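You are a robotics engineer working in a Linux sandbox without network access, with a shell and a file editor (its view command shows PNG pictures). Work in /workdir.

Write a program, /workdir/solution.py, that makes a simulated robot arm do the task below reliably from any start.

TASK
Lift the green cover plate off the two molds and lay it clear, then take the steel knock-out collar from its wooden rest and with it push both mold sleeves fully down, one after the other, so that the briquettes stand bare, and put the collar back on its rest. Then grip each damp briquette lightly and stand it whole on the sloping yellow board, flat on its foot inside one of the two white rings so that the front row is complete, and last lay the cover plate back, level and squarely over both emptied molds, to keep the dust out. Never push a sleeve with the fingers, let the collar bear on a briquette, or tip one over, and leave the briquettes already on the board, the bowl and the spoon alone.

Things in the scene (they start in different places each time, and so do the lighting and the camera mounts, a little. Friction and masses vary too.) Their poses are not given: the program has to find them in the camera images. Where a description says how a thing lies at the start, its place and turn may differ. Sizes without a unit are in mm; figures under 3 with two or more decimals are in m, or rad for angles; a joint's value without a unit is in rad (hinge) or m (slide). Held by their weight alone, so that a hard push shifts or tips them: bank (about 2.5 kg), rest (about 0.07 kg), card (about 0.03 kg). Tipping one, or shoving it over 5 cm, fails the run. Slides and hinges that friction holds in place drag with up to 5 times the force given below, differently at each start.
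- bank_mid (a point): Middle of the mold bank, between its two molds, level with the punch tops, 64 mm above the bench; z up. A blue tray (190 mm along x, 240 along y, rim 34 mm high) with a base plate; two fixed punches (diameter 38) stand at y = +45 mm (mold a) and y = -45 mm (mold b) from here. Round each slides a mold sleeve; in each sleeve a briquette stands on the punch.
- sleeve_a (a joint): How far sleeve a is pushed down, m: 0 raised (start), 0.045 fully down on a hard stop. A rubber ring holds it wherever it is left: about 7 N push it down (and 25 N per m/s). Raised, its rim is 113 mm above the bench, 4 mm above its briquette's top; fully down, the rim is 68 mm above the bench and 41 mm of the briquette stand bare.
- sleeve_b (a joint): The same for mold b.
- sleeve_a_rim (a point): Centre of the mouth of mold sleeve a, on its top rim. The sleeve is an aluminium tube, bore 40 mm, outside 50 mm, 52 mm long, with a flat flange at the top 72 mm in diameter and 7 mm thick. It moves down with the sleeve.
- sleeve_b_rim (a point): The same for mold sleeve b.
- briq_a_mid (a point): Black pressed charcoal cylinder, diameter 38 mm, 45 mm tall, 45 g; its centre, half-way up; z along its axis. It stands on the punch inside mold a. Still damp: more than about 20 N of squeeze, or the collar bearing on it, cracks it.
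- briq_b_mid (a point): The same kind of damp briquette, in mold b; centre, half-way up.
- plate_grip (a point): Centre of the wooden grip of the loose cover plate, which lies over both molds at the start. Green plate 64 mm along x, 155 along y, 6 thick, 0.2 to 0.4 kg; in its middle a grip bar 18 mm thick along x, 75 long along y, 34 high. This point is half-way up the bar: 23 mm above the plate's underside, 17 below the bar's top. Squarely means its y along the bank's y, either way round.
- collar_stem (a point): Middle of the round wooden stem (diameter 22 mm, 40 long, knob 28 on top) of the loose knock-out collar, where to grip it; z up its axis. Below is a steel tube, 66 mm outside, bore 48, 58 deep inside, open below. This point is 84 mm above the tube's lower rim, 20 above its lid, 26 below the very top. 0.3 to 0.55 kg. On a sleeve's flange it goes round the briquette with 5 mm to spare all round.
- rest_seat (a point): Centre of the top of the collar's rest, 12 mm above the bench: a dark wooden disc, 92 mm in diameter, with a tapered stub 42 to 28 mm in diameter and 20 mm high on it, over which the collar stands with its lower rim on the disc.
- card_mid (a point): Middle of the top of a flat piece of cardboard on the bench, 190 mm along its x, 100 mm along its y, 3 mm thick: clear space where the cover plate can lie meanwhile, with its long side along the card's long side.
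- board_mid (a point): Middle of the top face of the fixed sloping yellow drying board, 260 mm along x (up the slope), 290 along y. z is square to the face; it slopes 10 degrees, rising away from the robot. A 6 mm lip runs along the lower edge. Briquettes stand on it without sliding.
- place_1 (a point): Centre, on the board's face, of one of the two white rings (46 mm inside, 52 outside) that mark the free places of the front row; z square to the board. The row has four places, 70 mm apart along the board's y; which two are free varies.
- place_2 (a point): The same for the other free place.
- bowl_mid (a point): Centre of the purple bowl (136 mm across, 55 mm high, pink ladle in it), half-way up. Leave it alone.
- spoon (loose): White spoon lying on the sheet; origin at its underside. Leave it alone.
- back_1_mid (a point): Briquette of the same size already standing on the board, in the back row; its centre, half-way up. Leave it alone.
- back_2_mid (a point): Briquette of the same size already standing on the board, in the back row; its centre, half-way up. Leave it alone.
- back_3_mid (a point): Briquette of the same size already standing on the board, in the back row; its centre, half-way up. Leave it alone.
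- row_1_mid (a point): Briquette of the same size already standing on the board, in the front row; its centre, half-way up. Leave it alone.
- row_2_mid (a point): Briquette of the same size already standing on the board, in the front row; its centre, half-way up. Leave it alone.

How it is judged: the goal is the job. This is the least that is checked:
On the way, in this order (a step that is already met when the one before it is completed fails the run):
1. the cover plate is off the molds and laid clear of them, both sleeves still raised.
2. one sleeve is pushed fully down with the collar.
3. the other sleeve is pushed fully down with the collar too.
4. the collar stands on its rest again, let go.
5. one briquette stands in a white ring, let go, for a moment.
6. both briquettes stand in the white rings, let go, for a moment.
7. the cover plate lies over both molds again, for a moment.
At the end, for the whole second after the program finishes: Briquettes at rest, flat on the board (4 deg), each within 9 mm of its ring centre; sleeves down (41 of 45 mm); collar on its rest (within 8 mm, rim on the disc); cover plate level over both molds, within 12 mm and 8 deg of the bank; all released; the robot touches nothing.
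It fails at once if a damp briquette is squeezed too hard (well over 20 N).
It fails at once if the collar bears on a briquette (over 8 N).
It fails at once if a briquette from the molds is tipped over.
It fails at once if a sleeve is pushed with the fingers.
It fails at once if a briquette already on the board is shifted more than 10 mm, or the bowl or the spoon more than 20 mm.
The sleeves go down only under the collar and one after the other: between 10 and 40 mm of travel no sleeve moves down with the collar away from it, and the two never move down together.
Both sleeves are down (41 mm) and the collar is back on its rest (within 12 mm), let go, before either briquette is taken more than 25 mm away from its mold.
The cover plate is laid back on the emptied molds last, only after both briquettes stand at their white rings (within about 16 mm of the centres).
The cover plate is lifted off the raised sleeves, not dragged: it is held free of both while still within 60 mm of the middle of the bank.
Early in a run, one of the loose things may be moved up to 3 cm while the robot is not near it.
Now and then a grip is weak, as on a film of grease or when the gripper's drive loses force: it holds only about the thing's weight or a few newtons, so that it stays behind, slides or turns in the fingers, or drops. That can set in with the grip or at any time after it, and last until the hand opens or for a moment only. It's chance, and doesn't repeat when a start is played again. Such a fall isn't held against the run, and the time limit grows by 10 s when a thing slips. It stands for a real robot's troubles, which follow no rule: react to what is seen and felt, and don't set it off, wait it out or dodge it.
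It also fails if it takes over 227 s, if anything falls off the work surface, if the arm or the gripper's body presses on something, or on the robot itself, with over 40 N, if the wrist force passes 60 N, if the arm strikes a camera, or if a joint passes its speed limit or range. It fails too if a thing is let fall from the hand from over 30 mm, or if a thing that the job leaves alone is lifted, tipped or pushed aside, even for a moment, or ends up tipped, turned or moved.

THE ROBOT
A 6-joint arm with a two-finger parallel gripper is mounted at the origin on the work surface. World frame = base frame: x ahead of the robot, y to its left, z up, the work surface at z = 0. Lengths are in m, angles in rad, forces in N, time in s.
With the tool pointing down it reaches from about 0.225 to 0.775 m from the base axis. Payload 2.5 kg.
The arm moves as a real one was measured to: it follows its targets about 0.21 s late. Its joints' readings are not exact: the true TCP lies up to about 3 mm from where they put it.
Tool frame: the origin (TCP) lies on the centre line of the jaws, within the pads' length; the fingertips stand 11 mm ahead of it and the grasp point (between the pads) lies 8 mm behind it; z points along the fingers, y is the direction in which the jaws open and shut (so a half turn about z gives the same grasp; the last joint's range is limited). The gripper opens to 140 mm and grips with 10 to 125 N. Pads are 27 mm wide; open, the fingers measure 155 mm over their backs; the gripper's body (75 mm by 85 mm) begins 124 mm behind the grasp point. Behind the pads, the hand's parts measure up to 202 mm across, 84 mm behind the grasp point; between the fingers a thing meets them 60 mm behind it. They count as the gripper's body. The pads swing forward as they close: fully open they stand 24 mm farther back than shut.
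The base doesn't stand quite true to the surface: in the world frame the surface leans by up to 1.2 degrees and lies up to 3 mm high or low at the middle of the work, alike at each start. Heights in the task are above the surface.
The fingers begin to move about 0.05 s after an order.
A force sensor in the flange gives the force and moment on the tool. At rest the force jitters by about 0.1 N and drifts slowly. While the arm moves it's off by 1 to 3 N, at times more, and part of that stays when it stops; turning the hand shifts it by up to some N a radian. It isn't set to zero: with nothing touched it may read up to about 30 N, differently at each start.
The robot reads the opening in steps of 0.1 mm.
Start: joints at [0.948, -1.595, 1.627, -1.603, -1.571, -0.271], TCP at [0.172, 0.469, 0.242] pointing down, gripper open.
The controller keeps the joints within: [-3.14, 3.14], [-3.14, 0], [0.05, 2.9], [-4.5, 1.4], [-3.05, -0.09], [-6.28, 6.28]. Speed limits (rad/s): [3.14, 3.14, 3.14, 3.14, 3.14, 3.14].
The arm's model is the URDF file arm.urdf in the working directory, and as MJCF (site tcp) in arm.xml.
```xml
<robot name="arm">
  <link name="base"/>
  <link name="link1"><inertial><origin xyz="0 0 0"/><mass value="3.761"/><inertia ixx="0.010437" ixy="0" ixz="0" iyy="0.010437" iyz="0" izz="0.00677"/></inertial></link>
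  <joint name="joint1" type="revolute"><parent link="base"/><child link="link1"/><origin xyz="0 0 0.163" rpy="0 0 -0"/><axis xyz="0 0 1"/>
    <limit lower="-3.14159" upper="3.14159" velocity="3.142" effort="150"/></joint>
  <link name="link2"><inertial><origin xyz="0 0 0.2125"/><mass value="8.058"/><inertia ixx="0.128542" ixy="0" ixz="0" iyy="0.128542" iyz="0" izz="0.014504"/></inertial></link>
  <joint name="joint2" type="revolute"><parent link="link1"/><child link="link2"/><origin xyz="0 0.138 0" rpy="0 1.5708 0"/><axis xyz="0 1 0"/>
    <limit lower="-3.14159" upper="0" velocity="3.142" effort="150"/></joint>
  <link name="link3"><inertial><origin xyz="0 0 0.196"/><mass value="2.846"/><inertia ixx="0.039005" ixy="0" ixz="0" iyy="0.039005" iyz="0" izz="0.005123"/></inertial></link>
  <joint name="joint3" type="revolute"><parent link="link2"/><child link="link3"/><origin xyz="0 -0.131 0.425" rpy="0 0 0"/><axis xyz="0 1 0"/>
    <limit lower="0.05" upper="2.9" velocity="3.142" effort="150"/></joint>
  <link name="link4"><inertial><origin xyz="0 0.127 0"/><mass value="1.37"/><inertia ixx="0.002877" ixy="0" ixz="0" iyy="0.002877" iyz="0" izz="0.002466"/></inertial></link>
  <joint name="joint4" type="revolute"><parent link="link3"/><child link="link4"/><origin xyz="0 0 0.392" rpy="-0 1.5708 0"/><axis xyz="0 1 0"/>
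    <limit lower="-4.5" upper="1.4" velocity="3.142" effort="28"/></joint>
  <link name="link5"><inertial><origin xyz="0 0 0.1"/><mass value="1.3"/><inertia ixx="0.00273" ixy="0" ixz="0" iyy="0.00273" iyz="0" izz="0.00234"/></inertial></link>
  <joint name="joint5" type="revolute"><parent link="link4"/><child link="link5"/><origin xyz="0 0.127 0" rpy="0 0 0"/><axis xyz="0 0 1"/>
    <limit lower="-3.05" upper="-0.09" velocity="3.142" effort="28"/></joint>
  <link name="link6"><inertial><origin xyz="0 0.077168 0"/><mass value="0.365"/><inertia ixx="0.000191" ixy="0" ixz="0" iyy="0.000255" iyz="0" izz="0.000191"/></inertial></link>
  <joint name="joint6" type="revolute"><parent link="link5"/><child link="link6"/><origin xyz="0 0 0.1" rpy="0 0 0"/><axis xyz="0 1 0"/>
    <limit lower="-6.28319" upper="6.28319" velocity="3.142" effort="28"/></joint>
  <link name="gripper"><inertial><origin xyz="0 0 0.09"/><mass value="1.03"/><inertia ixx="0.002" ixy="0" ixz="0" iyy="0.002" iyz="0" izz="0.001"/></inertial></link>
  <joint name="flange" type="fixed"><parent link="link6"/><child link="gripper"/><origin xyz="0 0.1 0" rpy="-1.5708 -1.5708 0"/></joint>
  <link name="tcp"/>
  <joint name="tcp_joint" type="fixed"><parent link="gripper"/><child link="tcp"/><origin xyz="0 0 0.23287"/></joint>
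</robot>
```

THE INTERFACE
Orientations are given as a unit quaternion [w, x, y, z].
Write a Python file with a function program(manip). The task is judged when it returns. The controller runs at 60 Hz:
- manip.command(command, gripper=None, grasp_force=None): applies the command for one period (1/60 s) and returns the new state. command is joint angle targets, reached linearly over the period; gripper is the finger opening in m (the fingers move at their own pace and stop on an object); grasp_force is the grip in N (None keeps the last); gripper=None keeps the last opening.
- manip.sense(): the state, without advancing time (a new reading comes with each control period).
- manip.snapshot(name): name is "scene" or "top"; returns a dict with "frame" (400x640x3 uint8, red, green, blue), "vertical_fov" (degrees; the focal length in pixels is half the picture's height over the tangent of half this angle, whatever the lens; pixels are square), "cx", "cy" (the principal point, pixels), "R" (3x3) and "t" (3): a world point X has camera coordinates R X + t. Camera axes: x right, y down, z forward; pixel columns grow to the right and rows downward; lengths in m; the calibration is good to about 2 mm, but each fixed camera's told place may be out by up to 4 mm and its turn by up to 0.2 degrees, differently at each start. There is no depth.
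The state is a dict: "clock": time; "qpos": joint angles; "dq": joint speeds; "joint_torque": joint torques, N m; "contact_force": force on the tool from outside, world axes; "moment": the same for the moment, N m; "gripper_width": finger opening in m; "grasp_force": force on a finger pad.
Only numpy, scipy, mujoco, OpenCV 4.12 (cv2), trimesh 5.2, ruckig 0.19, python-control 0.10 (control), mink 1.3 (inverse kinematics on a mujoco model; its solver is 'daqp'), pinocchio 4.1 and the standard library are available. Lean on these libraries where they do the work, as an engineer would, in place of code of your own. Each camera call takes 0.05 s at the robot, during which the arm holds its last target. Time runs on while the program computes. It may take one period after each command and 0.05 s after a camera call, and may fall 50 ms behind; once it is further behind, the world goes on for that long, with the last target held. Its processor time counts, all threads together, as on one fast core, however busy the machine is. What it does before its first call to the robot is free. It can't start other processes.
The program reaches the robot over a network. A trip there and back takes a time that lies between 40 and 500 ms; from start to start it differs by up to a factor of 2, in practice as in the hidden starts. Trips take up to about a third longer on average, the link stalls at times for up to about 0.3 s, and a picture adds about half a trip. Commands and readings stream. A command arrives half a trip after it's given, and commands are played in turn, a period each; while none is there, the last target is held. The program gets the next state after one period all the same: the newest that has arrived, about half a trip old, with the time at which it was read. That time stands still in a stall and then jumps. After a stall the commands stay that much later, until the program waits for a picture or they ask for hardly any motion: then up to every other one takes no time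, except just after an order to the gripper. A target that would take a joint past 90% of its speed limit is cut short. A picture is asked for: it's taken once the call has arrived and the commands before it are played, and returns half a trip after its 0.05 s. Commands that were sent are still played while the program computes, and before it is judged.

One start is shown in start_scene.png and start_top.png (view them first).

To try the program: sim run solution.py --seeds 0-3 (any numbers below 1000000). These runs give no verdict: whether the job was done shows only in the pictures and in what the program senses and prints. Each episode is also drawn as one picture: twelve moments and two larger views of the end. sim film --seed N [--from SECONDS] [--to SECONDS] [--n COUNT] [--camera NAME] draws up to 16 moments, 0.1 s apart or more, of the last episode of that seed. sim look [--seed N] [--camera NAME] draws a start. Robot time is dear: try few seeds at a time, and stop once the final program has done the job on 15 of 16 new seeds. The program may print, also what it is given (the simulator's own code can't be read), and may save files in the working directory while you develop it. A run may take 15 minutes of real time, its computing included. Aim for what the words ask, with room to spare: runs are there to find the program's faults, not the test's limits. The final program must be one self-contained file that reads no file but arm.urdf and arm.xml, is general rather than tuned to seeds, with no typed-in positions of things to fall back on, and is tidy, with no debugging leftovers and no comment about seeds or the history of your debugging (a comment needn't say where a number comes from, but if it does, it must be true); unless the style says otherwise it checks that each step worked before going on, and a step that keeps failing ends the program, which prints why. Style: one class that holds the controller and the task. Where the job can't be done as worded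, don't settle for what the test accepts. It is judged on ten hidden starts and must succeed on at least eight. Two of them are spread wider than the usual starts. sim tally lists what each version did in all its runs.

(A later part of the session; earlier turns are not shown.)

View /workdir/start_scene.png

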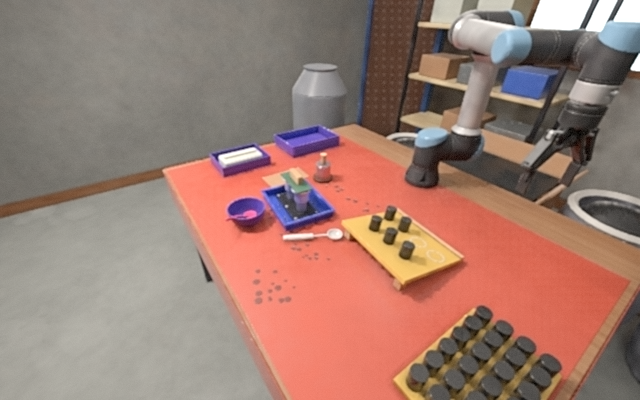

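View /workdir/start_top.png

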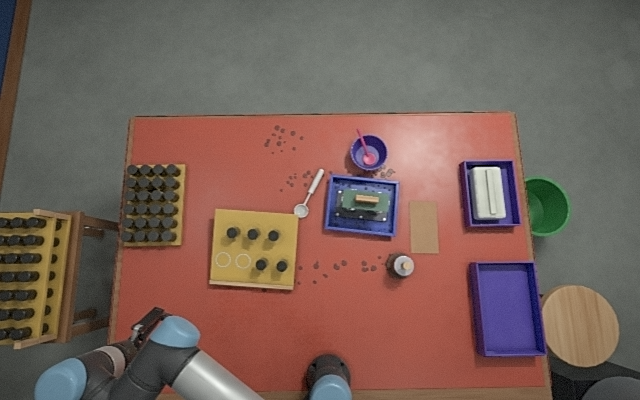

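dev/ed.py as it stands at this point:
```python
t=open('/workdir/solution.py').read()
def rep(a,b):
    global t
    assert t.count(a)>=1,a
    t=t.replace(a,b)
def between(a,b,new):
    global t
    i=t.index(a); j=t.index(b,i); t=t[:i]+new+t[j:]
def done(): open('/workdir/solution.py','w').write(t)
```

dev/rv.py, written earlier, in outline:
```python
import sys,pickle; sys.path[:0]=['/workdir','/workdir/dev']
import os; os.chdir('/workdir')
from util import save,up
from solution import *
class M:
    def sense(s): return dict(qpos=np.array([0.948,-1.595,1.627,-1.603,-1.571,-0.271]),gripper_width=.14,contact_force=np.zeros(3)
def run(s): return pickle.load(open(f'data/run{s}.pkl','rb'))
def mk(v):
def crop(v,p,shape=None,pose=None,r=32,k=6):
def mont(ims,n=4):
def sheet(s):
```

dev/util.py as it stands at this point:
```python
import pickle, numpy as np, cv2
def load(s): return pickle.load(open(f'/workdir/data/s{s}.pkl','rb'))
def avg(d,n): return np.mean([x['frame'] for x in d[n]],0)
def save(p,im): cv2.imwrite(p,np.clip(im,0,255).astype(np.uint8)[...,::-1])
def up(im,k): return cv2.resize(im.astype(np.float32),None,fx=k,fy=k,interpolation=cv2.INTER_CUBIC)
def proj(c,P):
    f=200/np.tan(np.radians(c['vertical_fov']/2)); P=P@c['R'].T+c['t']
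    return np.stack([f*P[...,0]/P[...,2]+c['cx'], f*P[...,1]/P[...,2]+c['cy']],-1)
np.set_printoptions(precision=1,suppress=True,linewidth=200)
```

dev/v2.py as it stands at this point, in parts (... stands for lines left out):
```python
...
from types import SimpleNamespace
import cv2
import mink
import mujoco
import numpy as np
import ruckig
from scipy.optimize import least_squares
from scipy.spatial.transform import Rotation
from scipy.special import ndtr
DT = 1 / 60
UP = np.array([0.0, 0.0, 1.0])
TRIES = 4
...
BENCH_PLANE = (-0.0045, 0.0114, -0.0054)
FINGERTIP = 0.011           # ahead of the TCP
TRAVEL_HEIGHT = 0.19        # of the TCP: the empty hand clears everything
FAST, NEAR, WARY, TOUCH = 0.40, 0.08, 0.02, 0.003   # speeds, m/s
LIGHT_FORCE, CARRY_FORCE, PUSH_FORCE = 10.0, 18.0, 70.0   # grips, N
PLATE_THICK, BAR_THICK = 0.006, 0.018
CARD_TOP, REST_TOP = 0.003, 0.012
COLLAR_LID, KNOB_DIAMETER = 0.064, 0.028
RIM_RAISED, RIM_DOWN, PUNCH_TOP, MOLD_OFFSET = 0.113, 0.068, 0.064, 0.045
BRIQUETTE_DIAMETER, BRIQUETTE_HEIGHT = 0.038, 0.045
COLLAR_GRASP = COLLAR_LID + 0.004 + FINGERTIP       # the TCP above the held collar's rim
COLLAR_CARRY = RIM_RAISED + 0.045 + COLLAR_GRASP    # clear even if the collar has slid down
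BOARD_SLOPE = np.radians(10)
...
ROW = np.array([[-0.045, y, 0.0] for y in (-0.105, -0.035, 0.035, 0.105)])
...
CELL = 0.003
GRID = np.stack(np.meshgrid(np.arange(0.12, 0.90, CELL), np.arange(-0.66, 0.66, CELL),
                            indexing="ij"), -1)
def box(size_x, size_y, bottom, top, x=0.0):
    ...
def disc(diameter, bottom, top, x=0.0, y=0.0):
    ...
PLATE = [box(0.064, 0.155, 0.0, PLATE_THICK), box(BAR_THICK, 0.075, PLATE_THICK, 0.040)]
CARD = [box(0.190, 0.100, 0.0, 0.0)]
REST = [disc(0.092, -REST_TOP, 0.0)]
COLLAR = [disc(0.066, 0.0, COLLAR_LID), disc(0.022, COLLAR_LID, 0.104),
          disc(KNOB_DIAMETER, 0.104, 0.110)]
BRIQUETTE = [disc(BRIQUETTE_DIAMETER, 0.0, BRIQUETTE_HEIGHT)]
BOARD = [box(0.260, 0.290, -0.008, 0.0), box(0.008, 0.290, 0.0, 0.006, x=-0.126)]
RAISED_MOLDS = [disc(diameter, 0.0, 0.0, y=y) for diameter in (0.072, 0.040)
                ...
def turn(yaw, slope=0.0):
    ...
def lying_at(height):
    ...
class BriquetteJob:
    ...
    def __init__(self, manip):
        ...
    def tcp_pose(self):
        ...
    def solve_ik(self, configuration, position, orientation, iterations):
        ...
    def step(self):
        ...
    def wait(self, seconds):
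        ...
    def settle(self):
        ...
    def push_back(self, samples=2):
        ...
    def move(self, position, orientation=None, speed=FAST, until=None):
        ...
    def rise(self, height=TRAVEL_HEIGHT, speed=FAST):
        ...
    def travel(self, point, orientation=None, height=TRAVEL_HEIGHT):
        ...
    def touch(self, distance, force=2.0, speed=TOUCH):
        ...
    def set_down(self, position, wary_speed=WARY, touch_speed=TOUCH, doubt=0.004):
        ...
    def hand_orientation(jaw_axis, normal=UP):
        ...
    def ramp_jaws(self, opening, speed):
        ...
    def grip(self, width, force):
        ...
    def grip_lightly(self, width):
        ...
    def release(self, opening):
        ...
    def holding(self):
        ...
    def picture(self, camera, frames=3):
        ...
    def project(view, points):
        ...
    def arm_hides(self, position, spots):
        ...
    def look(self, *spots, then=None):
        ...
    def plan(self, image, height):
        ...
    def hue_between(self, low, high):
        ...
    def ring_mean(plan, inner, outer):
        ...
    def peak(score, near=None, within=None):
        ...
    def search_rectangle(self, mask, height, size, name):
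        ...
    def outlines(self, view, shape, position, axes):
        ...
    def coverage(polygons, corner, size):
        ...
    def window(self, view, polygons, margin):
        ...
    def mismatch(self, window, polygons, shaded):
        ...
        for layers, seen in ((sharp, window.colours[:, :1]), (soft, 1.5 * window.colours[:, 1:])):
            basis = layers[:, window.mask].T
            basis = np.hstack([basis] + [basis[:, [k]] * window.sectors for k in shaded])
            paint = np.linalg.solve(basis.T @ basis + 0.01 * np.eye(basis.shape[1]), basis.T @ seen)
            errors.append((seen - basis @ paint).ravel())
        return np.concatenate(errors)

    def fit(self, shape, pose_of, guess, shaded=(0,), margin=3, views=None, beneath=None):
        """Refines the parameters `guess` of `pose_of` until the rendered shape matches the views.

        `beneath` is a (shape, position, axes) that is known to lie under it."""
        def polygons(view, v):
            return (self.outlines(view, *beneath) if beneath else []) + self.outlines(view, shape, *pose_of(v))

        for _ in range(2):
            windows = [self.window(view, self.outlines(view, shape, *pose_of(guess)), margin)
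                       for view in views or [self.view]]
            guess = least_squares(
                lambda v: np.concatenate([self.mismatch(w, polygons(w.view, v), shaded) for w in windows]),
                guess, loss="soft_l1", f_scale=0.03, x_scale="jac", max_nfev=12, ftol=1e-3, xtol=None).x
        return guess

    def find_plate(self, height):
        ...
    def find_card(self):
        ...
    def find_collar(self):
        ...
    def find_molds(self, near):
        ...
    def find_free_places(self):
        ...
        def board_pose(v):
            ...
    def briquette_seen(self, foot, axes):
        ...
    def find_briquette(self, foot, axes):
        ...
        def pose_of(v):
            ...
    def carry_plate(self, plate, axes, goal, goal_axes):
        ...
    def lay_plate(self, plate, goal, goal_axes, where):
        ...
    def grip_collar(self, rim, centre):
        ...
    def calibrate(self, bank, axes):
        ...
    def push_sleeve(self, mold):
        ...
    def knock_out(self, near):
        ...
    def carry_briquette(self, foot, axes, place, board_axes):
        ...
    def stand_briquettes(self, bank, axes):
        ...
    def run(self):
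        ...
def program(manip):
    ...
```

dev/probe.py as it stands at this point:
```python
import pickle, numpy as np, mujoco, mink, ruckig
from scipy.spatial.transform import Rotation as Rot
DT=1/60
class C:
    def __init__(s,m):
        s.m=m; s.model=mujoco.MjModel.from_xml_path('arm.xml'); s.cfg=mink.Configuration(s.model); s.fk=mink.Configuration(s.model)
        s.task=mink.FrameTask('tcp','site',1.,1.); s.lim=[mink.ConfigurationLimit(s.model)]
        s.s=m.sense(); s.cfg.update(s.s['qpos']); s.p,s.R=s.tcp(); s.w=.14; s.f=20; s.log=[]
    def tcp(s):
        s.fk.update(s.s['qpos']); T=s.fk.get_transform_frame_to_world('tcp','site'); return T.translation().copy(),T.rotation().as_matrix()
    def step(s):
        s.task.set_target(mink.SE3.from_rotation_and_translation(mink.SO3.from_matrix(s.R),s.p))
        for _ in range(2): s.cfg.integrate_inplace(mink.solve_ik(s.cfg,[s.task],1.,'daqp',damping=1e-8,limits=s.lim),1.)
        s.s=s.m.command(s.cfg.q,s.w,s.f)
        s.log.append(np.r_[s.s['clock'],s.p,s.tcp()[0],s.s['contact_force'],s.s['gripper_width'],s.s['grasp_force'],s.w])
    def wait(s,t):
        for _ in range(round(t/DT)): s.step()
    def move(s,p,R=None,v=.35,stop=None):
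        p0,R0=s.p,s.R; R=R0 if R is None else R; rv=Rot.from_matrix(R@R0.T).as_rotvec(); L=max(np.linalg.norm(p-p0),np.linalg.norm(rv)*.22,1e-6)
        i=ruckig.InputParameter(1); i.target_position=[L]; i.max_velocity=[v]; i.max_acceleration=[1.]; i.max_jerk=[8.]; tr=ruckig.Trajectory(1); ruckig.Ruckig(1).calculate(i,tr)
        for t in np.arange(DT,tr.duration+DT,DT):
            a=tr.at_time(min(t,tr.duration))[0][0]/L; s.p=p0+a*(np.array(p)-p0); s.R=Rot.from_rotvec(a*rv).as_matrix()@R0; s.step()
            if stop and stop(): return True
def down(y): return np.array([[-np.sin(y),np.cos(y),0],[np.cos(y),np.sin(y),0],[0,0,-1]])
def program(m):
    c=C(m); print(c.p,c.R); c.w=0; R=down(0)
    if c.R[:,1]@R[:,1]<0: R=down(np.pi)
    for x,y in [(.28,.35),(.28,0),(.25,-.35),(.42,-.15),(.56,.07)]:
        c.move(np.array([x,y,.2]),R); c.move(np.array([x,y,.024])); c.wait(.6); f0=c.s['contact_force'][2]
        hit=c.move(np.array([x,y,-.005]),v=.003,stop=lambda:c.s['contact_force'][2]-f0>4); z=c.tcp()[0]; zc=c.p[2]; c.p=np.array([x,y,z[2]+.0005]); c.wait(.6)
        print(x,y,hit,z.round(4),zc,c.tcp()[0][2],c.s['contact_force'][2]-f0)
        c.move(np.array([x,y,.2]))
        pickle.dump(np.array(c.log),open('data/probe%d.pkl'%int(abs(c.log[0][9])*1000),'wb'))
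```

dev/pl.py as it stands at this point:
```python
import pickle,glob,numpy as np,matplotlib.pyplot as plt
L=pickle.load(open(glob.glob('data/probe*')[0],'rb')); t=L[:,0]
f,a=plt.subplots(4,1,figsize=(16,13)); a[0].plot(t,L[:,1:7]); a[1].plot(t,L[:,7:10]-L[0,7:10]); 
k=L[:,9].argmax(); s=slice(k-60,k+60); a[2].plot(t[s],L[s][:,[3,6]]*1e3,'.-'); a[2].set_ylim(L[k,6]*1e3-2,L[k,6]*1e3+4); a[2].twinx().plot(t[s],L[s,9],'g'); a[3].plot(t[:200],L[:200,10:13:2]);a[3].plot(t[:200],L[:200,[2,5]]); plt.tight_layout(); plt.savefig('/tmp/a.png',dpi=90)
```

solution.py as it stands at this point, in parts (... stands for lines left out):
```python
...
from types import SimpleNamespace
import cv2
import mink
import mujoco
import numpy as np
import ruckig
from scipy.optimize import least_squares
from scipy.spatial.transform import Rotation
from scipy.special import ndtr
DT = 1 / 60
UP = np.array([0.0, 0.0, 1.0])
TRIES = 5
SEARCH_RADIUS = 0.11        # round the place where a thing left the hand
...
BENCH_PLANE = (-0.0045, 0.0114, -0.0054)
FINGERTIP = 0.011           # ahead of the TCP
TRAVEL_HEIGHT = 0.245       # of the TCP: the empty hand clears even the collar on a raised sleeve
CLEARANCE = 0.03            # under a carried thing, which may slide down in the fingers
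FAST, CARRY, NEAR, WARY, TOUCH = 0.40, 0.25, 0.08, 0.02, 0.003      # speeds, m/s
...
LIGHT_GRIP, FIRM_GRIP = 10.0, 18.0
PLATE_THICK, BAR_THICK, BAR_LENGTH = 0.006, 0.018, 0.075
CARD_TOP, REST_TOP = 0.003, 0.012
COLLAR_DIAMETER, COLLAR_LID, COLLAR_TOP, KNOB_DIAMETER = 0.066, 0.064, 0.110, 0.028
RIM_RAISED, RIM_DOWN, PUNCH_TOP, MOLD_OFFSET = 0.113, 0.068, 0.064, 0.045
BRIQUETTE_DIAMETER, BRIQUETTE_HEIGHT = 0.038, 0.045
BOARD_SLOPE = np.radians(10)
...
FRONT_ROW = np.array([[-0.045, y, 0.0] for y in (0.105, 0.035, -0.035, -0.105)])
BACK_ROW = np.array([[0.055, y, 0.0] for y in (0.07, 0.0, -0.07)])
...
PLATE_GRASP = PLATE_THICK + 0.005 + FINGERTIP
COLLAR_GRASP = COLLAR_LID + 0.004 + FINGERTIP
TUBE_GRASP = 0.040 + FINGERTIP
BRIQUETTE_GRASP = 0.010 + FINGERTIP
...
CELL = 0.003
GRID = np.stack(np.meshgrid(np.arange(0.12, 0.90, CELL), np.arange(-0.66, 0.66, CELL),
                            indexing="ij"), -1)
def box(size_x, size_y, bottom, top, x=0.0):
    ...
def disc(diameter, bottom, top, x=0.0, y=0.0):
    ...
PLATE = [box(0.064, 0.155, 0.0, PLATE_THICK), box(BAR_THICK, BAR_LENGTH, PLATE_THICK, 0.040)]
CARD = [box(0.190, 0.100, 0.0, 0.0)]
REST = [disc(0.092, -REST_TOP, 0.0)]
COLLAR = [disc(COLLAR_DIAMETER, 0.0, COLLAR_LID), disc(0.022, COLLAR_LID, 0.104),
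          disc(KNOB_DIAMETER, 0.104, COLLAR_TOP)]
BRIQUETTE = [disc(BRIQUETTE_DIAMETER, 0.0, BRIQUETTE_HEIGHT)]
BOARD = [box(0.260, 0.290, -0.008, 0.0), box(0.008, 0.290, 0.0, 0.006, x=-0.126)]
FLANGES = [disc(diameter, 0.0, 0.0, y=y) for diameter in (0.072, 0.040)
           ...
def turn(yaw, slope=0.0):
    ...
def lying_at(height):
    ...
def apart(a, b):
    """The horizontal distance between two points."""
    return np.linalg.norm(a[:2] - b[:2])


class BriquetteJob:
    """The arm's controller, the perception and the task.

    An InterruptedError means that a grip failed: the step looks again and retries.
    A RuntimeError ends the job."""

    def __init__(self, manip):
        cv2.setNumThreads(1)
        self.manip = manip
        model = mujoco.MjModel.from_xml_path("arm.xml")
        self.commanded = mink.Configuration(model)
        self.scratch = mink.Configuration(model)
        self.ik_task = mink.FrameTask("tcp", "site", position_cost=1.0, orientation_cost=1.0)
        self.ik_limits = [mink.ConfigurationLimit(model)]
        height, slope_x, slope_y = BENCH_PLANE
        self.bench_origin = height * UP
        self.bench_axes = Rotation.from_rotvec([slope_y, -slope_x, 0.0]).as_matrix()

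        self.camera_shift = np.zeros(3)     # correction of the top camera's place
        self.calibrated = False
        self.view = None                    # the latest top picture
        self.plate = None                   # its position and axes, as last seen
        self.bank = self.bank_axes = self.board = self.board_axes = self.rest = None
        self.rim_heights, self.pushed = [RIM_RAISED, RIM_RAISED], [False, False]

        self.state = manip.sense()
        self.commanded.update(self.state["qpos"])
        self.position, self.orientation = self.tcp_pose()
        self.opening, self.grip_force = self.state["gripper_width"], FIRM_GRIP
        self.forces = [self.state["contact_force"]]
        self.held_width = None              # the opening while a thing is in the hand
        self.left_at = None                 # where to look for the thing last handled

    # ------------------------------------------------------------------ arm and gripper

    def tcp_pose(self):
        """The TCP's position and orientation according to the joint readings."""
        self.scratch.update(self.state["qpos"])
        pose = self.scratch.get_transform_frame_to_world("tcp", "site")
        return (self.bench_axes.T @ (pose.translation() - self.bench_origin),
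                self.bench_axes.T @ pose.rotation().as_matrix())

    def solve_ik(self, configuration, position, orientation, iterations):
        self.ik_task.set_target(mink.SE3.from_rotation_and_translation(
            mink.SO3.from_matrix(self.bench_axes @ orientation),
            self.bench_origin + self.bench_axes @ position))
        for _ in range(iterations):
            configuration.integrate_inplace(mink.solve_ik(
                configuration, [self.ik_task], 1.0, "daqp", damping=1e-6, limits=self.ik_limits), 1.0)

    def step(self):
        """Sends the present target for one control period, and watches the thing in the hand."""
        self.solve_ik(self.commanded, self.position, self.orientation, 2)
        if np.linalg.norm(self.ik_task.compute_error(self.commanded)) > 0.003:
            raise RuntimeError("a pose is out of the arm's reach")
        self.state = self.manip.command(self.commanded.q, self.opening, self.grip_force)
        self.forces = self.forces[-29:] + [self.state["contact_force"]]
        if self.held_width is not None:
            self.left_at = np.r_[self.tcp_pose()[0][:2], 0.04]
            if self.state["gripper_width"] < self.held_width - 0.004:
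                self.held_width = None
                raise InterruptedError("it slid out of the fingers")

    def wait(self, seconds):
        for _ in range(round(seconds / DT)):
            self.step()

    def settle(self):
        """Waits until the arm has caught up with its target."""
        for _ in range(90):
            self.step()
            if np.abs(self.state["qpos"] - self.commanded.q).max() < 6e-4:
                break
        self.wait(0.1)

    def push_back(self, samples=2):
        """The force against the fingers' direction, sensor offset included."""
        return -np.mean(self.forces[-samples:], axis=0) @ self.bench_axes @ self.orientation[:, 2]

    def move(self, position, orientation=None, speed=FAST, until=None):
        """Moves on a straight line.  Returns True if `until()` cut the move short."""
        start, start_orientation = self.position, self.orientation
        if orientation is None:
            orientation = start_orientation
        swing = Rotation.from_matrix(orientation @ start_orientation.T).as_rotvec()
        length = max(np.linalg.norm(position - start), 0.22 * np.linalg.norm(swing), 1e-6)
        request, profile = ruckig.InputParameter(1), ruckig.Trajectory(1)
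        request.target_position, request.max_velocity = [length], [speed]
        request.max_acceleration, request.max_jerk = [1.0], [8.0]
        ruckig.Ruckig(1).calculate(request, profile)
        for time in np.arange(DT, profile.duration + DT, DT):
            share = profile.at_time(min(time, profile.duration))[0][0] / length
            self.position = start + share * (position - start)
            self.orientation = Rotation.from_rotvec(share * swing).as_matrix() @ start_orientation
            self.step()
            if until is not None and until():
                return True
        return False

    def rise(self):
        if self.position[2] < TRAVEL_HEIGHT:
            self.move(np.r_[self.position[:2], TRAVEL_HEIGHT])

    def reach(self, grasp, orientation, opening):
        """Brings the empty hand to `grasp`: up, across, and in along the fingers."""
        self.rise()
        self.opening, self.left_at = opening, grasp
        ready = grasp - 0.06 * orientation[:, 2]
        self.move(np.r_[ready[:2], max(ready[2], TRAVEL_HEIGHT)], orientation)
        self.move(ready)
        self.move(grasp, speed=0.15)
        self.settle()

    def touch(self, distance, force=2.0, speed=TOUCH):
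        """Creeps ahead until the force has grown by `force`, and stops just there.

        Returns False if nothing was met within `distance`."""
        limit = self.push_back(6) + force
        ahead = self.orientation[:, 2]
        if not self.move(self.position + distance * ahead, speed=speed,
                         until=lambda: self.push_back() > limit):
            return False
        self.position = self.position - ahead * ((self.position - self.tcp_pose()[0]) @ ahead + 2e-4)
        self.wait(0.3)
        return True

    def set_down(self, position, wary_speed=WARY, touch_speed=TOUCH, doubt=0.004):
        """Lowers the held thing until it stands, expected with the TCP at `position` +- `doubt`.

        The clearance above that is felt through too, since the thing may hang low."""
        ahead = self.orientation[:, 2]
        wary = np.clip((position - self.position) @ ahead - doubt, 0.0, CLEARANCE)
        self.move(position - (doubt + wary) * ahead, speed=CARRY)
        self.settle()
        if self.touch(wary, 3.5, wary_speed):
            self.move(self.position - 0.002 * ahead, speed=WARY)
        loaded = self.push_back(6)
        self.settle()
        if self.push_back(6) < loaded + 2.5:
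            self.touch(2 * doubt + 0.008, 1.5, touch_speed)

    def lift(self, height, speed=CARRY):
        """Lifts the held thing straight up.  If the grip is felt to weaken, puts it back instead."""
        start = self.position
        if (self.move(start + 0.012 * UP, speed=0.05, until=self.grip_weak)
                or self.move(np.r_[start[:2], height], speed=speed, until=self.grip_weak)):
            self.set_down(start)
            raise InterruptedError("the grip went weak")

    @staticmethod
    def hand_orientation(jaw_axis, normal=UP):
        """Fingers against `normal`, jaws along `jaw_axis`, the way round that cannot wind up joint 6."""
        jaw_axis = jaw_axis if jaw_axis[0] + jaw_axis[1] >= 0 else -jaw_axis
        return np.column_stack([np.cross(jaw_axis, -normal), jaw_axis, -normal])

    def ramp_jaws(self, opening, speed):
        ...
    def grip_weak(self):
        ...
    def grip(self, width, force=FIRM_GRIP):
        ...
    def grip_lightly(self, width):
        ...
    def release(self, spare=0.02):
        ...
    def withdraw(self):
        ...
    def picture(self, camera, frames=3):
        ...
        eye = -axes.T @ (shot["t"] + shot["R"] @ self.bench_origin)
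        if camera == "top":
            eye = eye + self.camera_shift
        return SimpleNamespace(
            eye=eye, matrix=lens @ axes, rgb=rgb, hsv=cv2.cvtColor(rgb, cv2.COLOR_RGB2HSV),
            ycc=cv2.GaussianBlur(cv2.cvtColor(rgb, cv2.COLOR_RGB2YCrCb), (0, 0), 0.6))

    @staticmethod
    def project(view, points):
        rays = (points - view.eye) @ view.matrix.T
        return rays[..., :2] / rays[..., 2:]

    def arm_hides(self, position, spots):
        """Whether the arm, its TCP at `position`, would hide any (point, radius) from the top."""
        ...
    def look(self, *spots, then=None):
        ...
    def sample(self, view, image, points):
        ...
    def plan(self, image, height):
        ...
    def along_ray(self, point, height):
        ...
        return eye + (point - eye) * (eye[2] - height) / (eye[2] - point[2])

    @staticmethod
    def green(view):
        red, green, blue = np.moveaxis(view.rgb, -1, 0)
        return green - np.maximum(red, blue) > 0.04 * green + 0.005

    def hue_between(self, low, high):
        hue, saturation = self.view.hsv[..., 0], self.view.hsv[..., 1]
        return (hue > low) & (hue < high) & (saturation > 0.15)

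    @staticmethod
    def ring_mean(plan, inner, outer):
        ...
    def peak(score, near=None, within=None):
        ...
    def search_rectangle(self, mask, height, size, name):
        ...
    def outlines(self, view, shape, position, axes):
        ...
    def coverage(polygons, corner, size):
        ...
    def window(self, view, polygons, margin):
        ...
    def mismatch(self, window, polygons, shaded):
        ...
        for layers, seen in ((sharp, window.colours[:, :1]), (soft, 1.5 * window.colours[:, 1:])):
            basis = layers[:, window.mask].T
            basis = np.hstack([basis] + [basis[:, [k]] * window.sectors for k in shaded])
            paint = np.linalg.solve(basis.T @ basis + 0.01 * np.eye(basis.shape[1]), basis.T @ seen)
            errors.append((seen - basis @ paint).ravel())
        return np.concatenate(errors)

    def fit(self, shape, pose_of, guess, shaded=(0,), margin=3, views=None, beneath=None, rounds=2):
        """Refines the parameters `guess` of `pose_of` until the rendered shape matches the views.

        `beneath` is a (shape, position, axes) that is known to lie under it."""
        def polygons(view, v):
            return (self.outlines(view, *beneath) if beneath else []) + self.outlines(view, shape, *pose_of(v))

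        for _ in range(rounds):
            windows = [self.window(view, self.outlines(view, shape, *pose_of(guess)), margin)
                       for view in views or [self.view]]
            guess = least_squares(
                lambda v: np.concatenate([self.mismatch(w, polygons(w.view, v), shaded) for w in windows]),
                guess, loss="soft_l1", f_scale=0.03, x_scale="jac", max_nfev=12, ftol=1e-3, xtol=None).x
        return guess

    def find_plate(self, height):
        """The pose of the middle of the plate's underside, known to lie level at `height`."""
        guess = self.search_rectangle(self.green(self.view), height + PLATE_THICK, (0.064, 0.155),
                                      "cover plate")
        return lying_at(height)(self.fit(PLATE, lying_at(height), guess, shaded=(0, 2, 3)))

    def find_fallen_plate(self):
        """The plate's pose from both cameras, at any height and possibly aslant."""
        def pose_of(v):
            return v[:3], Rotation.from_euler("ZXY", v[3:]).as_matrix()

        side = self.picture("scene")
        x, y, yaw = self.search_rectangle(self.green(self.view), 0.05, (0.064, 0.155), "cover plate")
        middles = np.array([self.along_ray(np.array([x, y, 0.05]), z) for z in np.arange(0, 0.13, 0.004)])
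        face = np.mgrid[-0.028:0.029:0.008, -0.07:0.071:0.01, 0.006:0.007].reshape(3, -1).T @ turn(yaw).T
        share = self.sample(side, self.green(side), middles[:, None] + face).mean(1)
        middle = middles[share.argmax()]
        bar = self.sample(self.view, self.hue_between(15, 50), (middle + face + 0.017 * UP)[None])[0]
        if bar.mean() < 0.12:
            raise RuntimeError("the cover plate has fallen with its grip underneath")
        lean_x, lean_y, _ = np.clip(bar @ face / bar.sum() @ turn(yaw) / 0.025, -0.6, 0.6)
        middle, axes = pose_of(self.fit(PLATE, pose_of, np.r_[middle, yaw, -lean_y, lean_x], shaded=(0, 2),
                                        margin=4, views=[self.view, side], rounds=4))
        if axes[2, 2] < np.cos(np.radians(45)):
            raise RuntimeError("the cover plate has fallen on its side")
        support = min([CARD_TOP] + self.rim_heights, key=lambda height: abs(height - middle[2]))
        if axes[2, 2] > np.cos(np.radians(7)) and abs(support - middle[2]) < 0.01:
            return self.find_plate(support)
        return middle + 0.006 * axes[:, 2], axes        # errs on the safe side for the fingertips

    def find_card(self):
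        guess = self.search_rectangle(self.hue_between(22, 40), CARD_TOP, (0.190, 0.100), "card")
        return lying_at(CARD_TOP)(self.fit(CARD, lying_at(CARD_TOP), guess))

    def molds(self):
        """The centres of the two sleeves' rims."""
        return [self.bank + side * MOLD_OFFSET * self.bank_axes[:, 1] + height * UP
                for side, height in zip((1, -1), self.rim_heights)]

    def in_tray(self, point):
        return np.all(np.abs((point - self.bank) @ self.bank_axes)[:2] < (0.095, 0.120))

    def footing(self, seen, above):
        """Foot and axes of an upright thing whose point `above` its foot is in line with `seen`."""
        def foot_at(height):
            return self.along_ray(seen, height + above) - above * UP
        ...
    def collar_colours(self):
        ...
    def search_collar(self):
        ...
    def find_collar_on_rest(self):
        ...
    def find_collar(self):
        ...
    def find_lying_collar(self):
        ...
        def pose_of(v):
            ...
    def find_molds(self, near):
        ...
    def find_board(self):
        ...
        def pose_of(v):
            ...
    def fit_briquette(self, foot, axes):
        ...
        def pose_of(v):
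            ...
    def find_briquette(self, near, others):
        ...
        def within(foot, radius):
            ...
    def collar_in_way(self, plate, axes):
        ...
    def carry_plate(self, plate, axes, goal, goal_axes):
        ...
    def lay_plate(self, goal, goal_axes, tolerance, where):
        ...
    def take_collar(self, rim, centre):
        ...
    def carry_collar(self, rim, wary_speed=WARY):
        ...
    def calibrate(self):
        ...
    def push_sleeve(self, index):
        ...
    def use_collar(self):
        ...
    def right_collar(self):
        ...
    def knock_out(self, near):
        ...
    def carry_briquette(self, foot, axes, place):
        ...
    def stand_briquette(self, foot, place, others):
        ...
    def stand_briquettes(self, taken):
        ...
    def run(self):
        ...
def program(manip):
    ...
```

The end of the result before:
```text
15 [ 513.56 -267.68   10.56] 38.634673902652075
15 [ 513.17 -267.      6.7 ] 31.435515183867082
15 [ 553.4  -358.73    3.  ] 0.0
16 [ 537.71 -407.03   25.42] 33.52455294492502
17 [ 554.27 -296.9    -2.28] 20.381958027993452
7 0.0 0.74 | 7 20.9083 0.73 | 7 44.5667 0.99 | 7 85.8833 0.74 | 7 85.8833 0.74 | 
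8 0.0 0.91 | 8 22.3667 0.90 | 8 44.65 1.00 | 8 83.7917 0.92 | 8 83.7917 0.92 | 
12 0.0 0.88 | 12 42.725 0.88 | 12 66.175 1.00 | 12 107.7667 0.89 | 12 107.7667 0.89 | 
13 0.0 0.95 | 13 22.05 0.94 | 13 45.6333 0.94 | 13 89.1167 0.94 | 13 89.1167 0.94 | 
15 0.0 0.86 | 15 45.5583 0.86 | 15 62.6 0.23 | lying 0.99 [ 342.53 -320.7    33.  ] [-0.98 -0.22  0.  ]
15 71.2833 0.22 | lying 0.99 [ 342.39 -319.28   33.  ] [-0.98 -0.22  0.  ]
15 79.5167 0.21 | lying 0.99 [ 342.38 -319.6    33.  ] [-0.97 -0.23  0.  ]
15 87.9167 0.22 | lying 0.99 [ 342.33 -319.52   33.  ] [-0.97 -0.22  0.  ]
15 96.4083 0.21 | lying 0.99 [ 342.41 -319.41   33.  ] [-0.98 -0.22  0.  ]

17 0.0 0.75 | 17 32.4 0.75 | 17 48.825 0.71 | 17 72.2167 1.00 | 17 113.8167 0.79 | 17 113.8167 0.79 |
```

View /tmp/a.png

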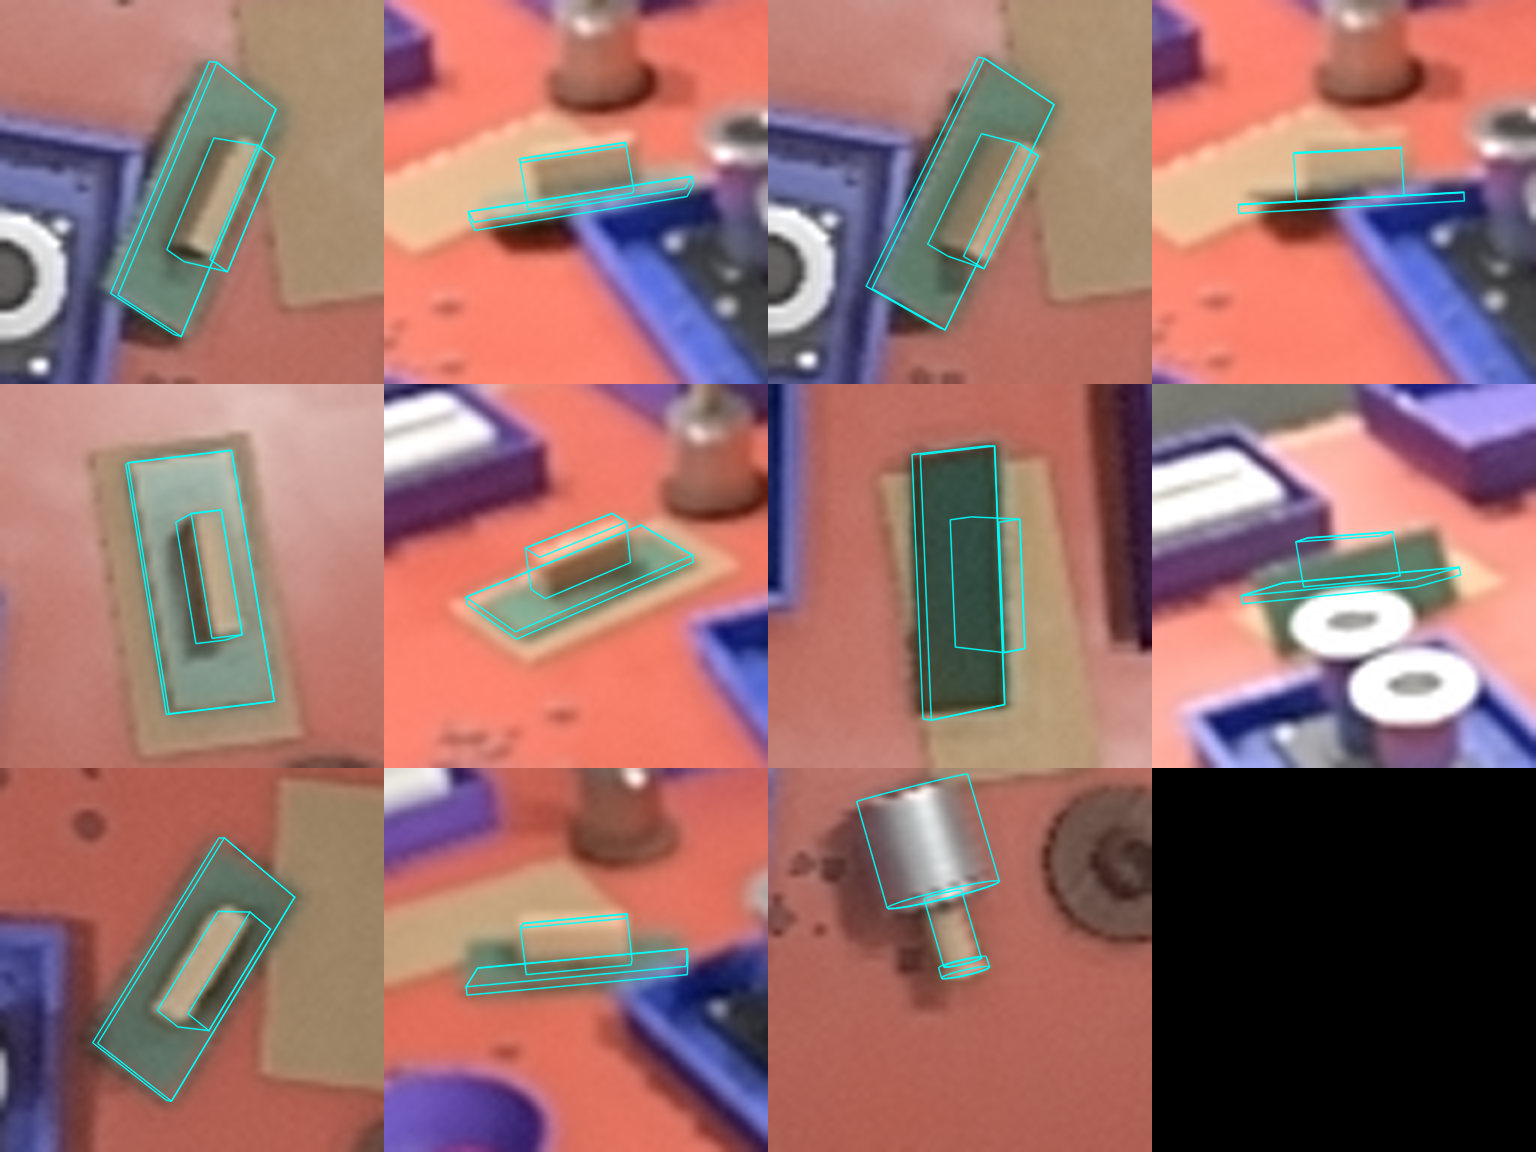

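```bash
cd /workdir/dev; python3 - <<'E'
from ed import *
between("    def find_fallen_plate","    def find_card",'''    def find_fallen_plate(self):
        """The plate's pose at any height and slant: the one that explains the green in both cameras."""
        def pose_of(v):
            return v[:3], Rotation.from_euler("ZXY", v[3:]).as_matrix()

        def mismatch(v):
            middle, axes = pose_of(v)
            lowest = middle[2] - np.abs(axes[2, :2]) @ (0.032, 0.0775)
            errors = [[1000 * min(lowest, 0.0)]]            # it cannot lie below the bench
            for view, corner, green, wood in patches:
                layers = self.coverage(self.outlines(view, PLATE, middle, axes), corner, green.shape[::-1])
                errors += [cv2.GaussianBlur(layers[1] + layers[2] - green, (0, 0), 1.0).ravel(),
                           (0.5 * (layers[3] + layers[4]) * ~wood).ravel()]
            return np.concatenate(errors)

        x, y, yaw = self.search_rectangle(self.green(self.view), 0.05, (0.064, 0.155), "cover plate")
        seen, patches = np.array([x, y, 0.05]), []
        for view in (self.view, self.picture("scene")):
            u, v = corner = np.maximum(self.project(view, seen) - 40, 0).astype(int)
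            patches.append((view, corner, self.green(view)[v:v + 80, u:u + 80],
                            self.hue_between(15, 50, view)[v:v + 80, u:u + 80]))
        level = min((np.r_[self.along_ray(seen, z), yaw, 0.0, 0.0] for z in np.arange(0.0, 0.13, 0.005)),
                    key=lambda v: np.sum(mismatch(v) ** 2))
        fits = [least_squares(mismatch, np.r_[level[:4], slant], x_scale=[0.01] * 3 + [0.2] * 3, max_nfev=15)
                for slant in ((0.0, 0.0), (0.3, 0.0), (-0.3, 0.0), (0.0, 0.4), (0.0, -0.4))]
        middle, axes = pose_of(min(fits, key=lambda fit: fit.cost).x)
        bar = middle + np.outer(np.linspace(-0.025, 0.025, 9), axes[:, 1]) + 0.034 * axes[:, 2]
        if axes[2, 2] < 0.7 or self.sample(self.view, self.hue_between(15, 50), bar[None]).mean() < 0.6:
            raise RuntimeError("the cover plate has fallen over")
        support = min([CARD_TOP] + self.rim_heights, key=lambda height: abs(height - middle[2]))
        if axes[2, 2] > np.cos(np.radians(9)) and abs(support - middle[2]) < 0.012:
            return self.find_plate(support)
        return middle + 0.006 * axes[:, 2], axes        # errs on the safe side for the fingertips

''')
between("    def hue_between","    @staticmethod\n    def ring_mean",'''    def hue_between(self, low, high, view=None):
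        hue, saturation, _ = np.moveaxis((view or self.view).hsv, -1, 0)
        return (hue > low) & (hue < high) & (saturation > 0.15)

''')
rep(", beneath=None, rounds=2):",", beneath=None):"); rep("for _ in range(rounds):","for _ in range(2):")
done()
E
cat > t8.py <<'E'
from rv import *
import util,time
ims=[]
def setup(s):
    r=run(s); J.__dict__.update(r['attrs']); return r,list(map(mk,r['views']))
for s,t in [(15,14),(15,25),(15,43),(16,15),(16,56),(17,14),(17,30),(12,13),(13,160)]:
    r,V=setup(s); J.view=min([v for v in V if v.cam=='top'],key=lambda v:abs(v.t-t)); sc=min([v for v in V if v.cam=='scene'],key=lambda v:abs(v.t-t)); J.picture=lambda c:sc; t0=time.time()
    try:
        p,R=J.find_fallen_plate(); print(s,p*1e3,np.degrees(np.arccos(min(1,R[2,2]))),time.time()-t0); q=p-(.006*R[:,2] if R[2,2]<.9999 else 0); ims+=[crop(v,p,PLATE,(q,R)) for v in(J.view,sc)]
    except RuntimeError as e: print(s,e)
save('/tmp/a.png',mont(ims))
class M2(M):
    def snapshot(s,n): s.k+=1; return s.d[n][s.k%4]
for s in range(12):
    m=M2(); m.k=0; m.d=util.load(s); J=BriquetteJob(m); J.view=J.picture('top')
    p,R=J.find_plate(RIM_RAISED); J.rim_heights=[.5,.5]; q,Q=J.find_fallen_plate()
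    print(s,'fallen',(q-.006*Q[:,2]-p)*1e3,np.degrees(np.arccos(Q[2,2])).round(1))
E
OMP_NUM_THREADS=1 python3 t8.py
```

View /tmp/a.png

```text
15 [ 513.9  -266.41   20.15] 31.101578591336885 2.955559492111206
15 [ 511.35 -268.97   20.24] 31.267177367983678 2.230512857437134
15 [ 553.22 -357.95    9.03] 11.936350417886498 1.7003674507141113
16 the cover plate has fallen over
16 the cover plate has fallen over
17 [ 552.93 -289.26   18.08] 27.46724509007141 2.3305699825286865
17 [ 577.36 -388.4    11.97] 14.844354069742957 1.9905824661254883
12 [475.12 -97.59 118.34] 12.463379396642306 3.673971652984619
13 [ 630.45 -327.78   15.12] 21.64259869184453 2.376694440841675
0 fallen [ 0.46  2.64 -5.94] 13.7
1 fallen [-0.21  0.94 -5.03] 5.0
2 fallen [-2.99  3.06 -0.85] 9.6
3 fallen [-2.04  2.68 -4.45] 6.3
4 fallen [  0.61   2.93 -10.61] 19.7
5 fallen [-1.34 -0.67 -1.24] 3.8
6 fallen [-2.13  2.01  0.49] 13.1
7 fallen [-0.87  2.59 -0.05] 8.7
Traceback (most recent call last):
  File "/workdir/dev/t8.py", line 16, in <module>
    p,R=J.find_plate(RIM_RAISED); J.rim_heights=[.5,.5]; q,Q=J.find_fallen_plate()
                                                             ~~~~~~~~~~~~~~~~~~~^^
  File "/workdir/solution.py", line 508, in find_fallen_plate
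    raise RuntimeError("the cover plate has fallen over")
RuntimeError: the cover plate has fallen over
```

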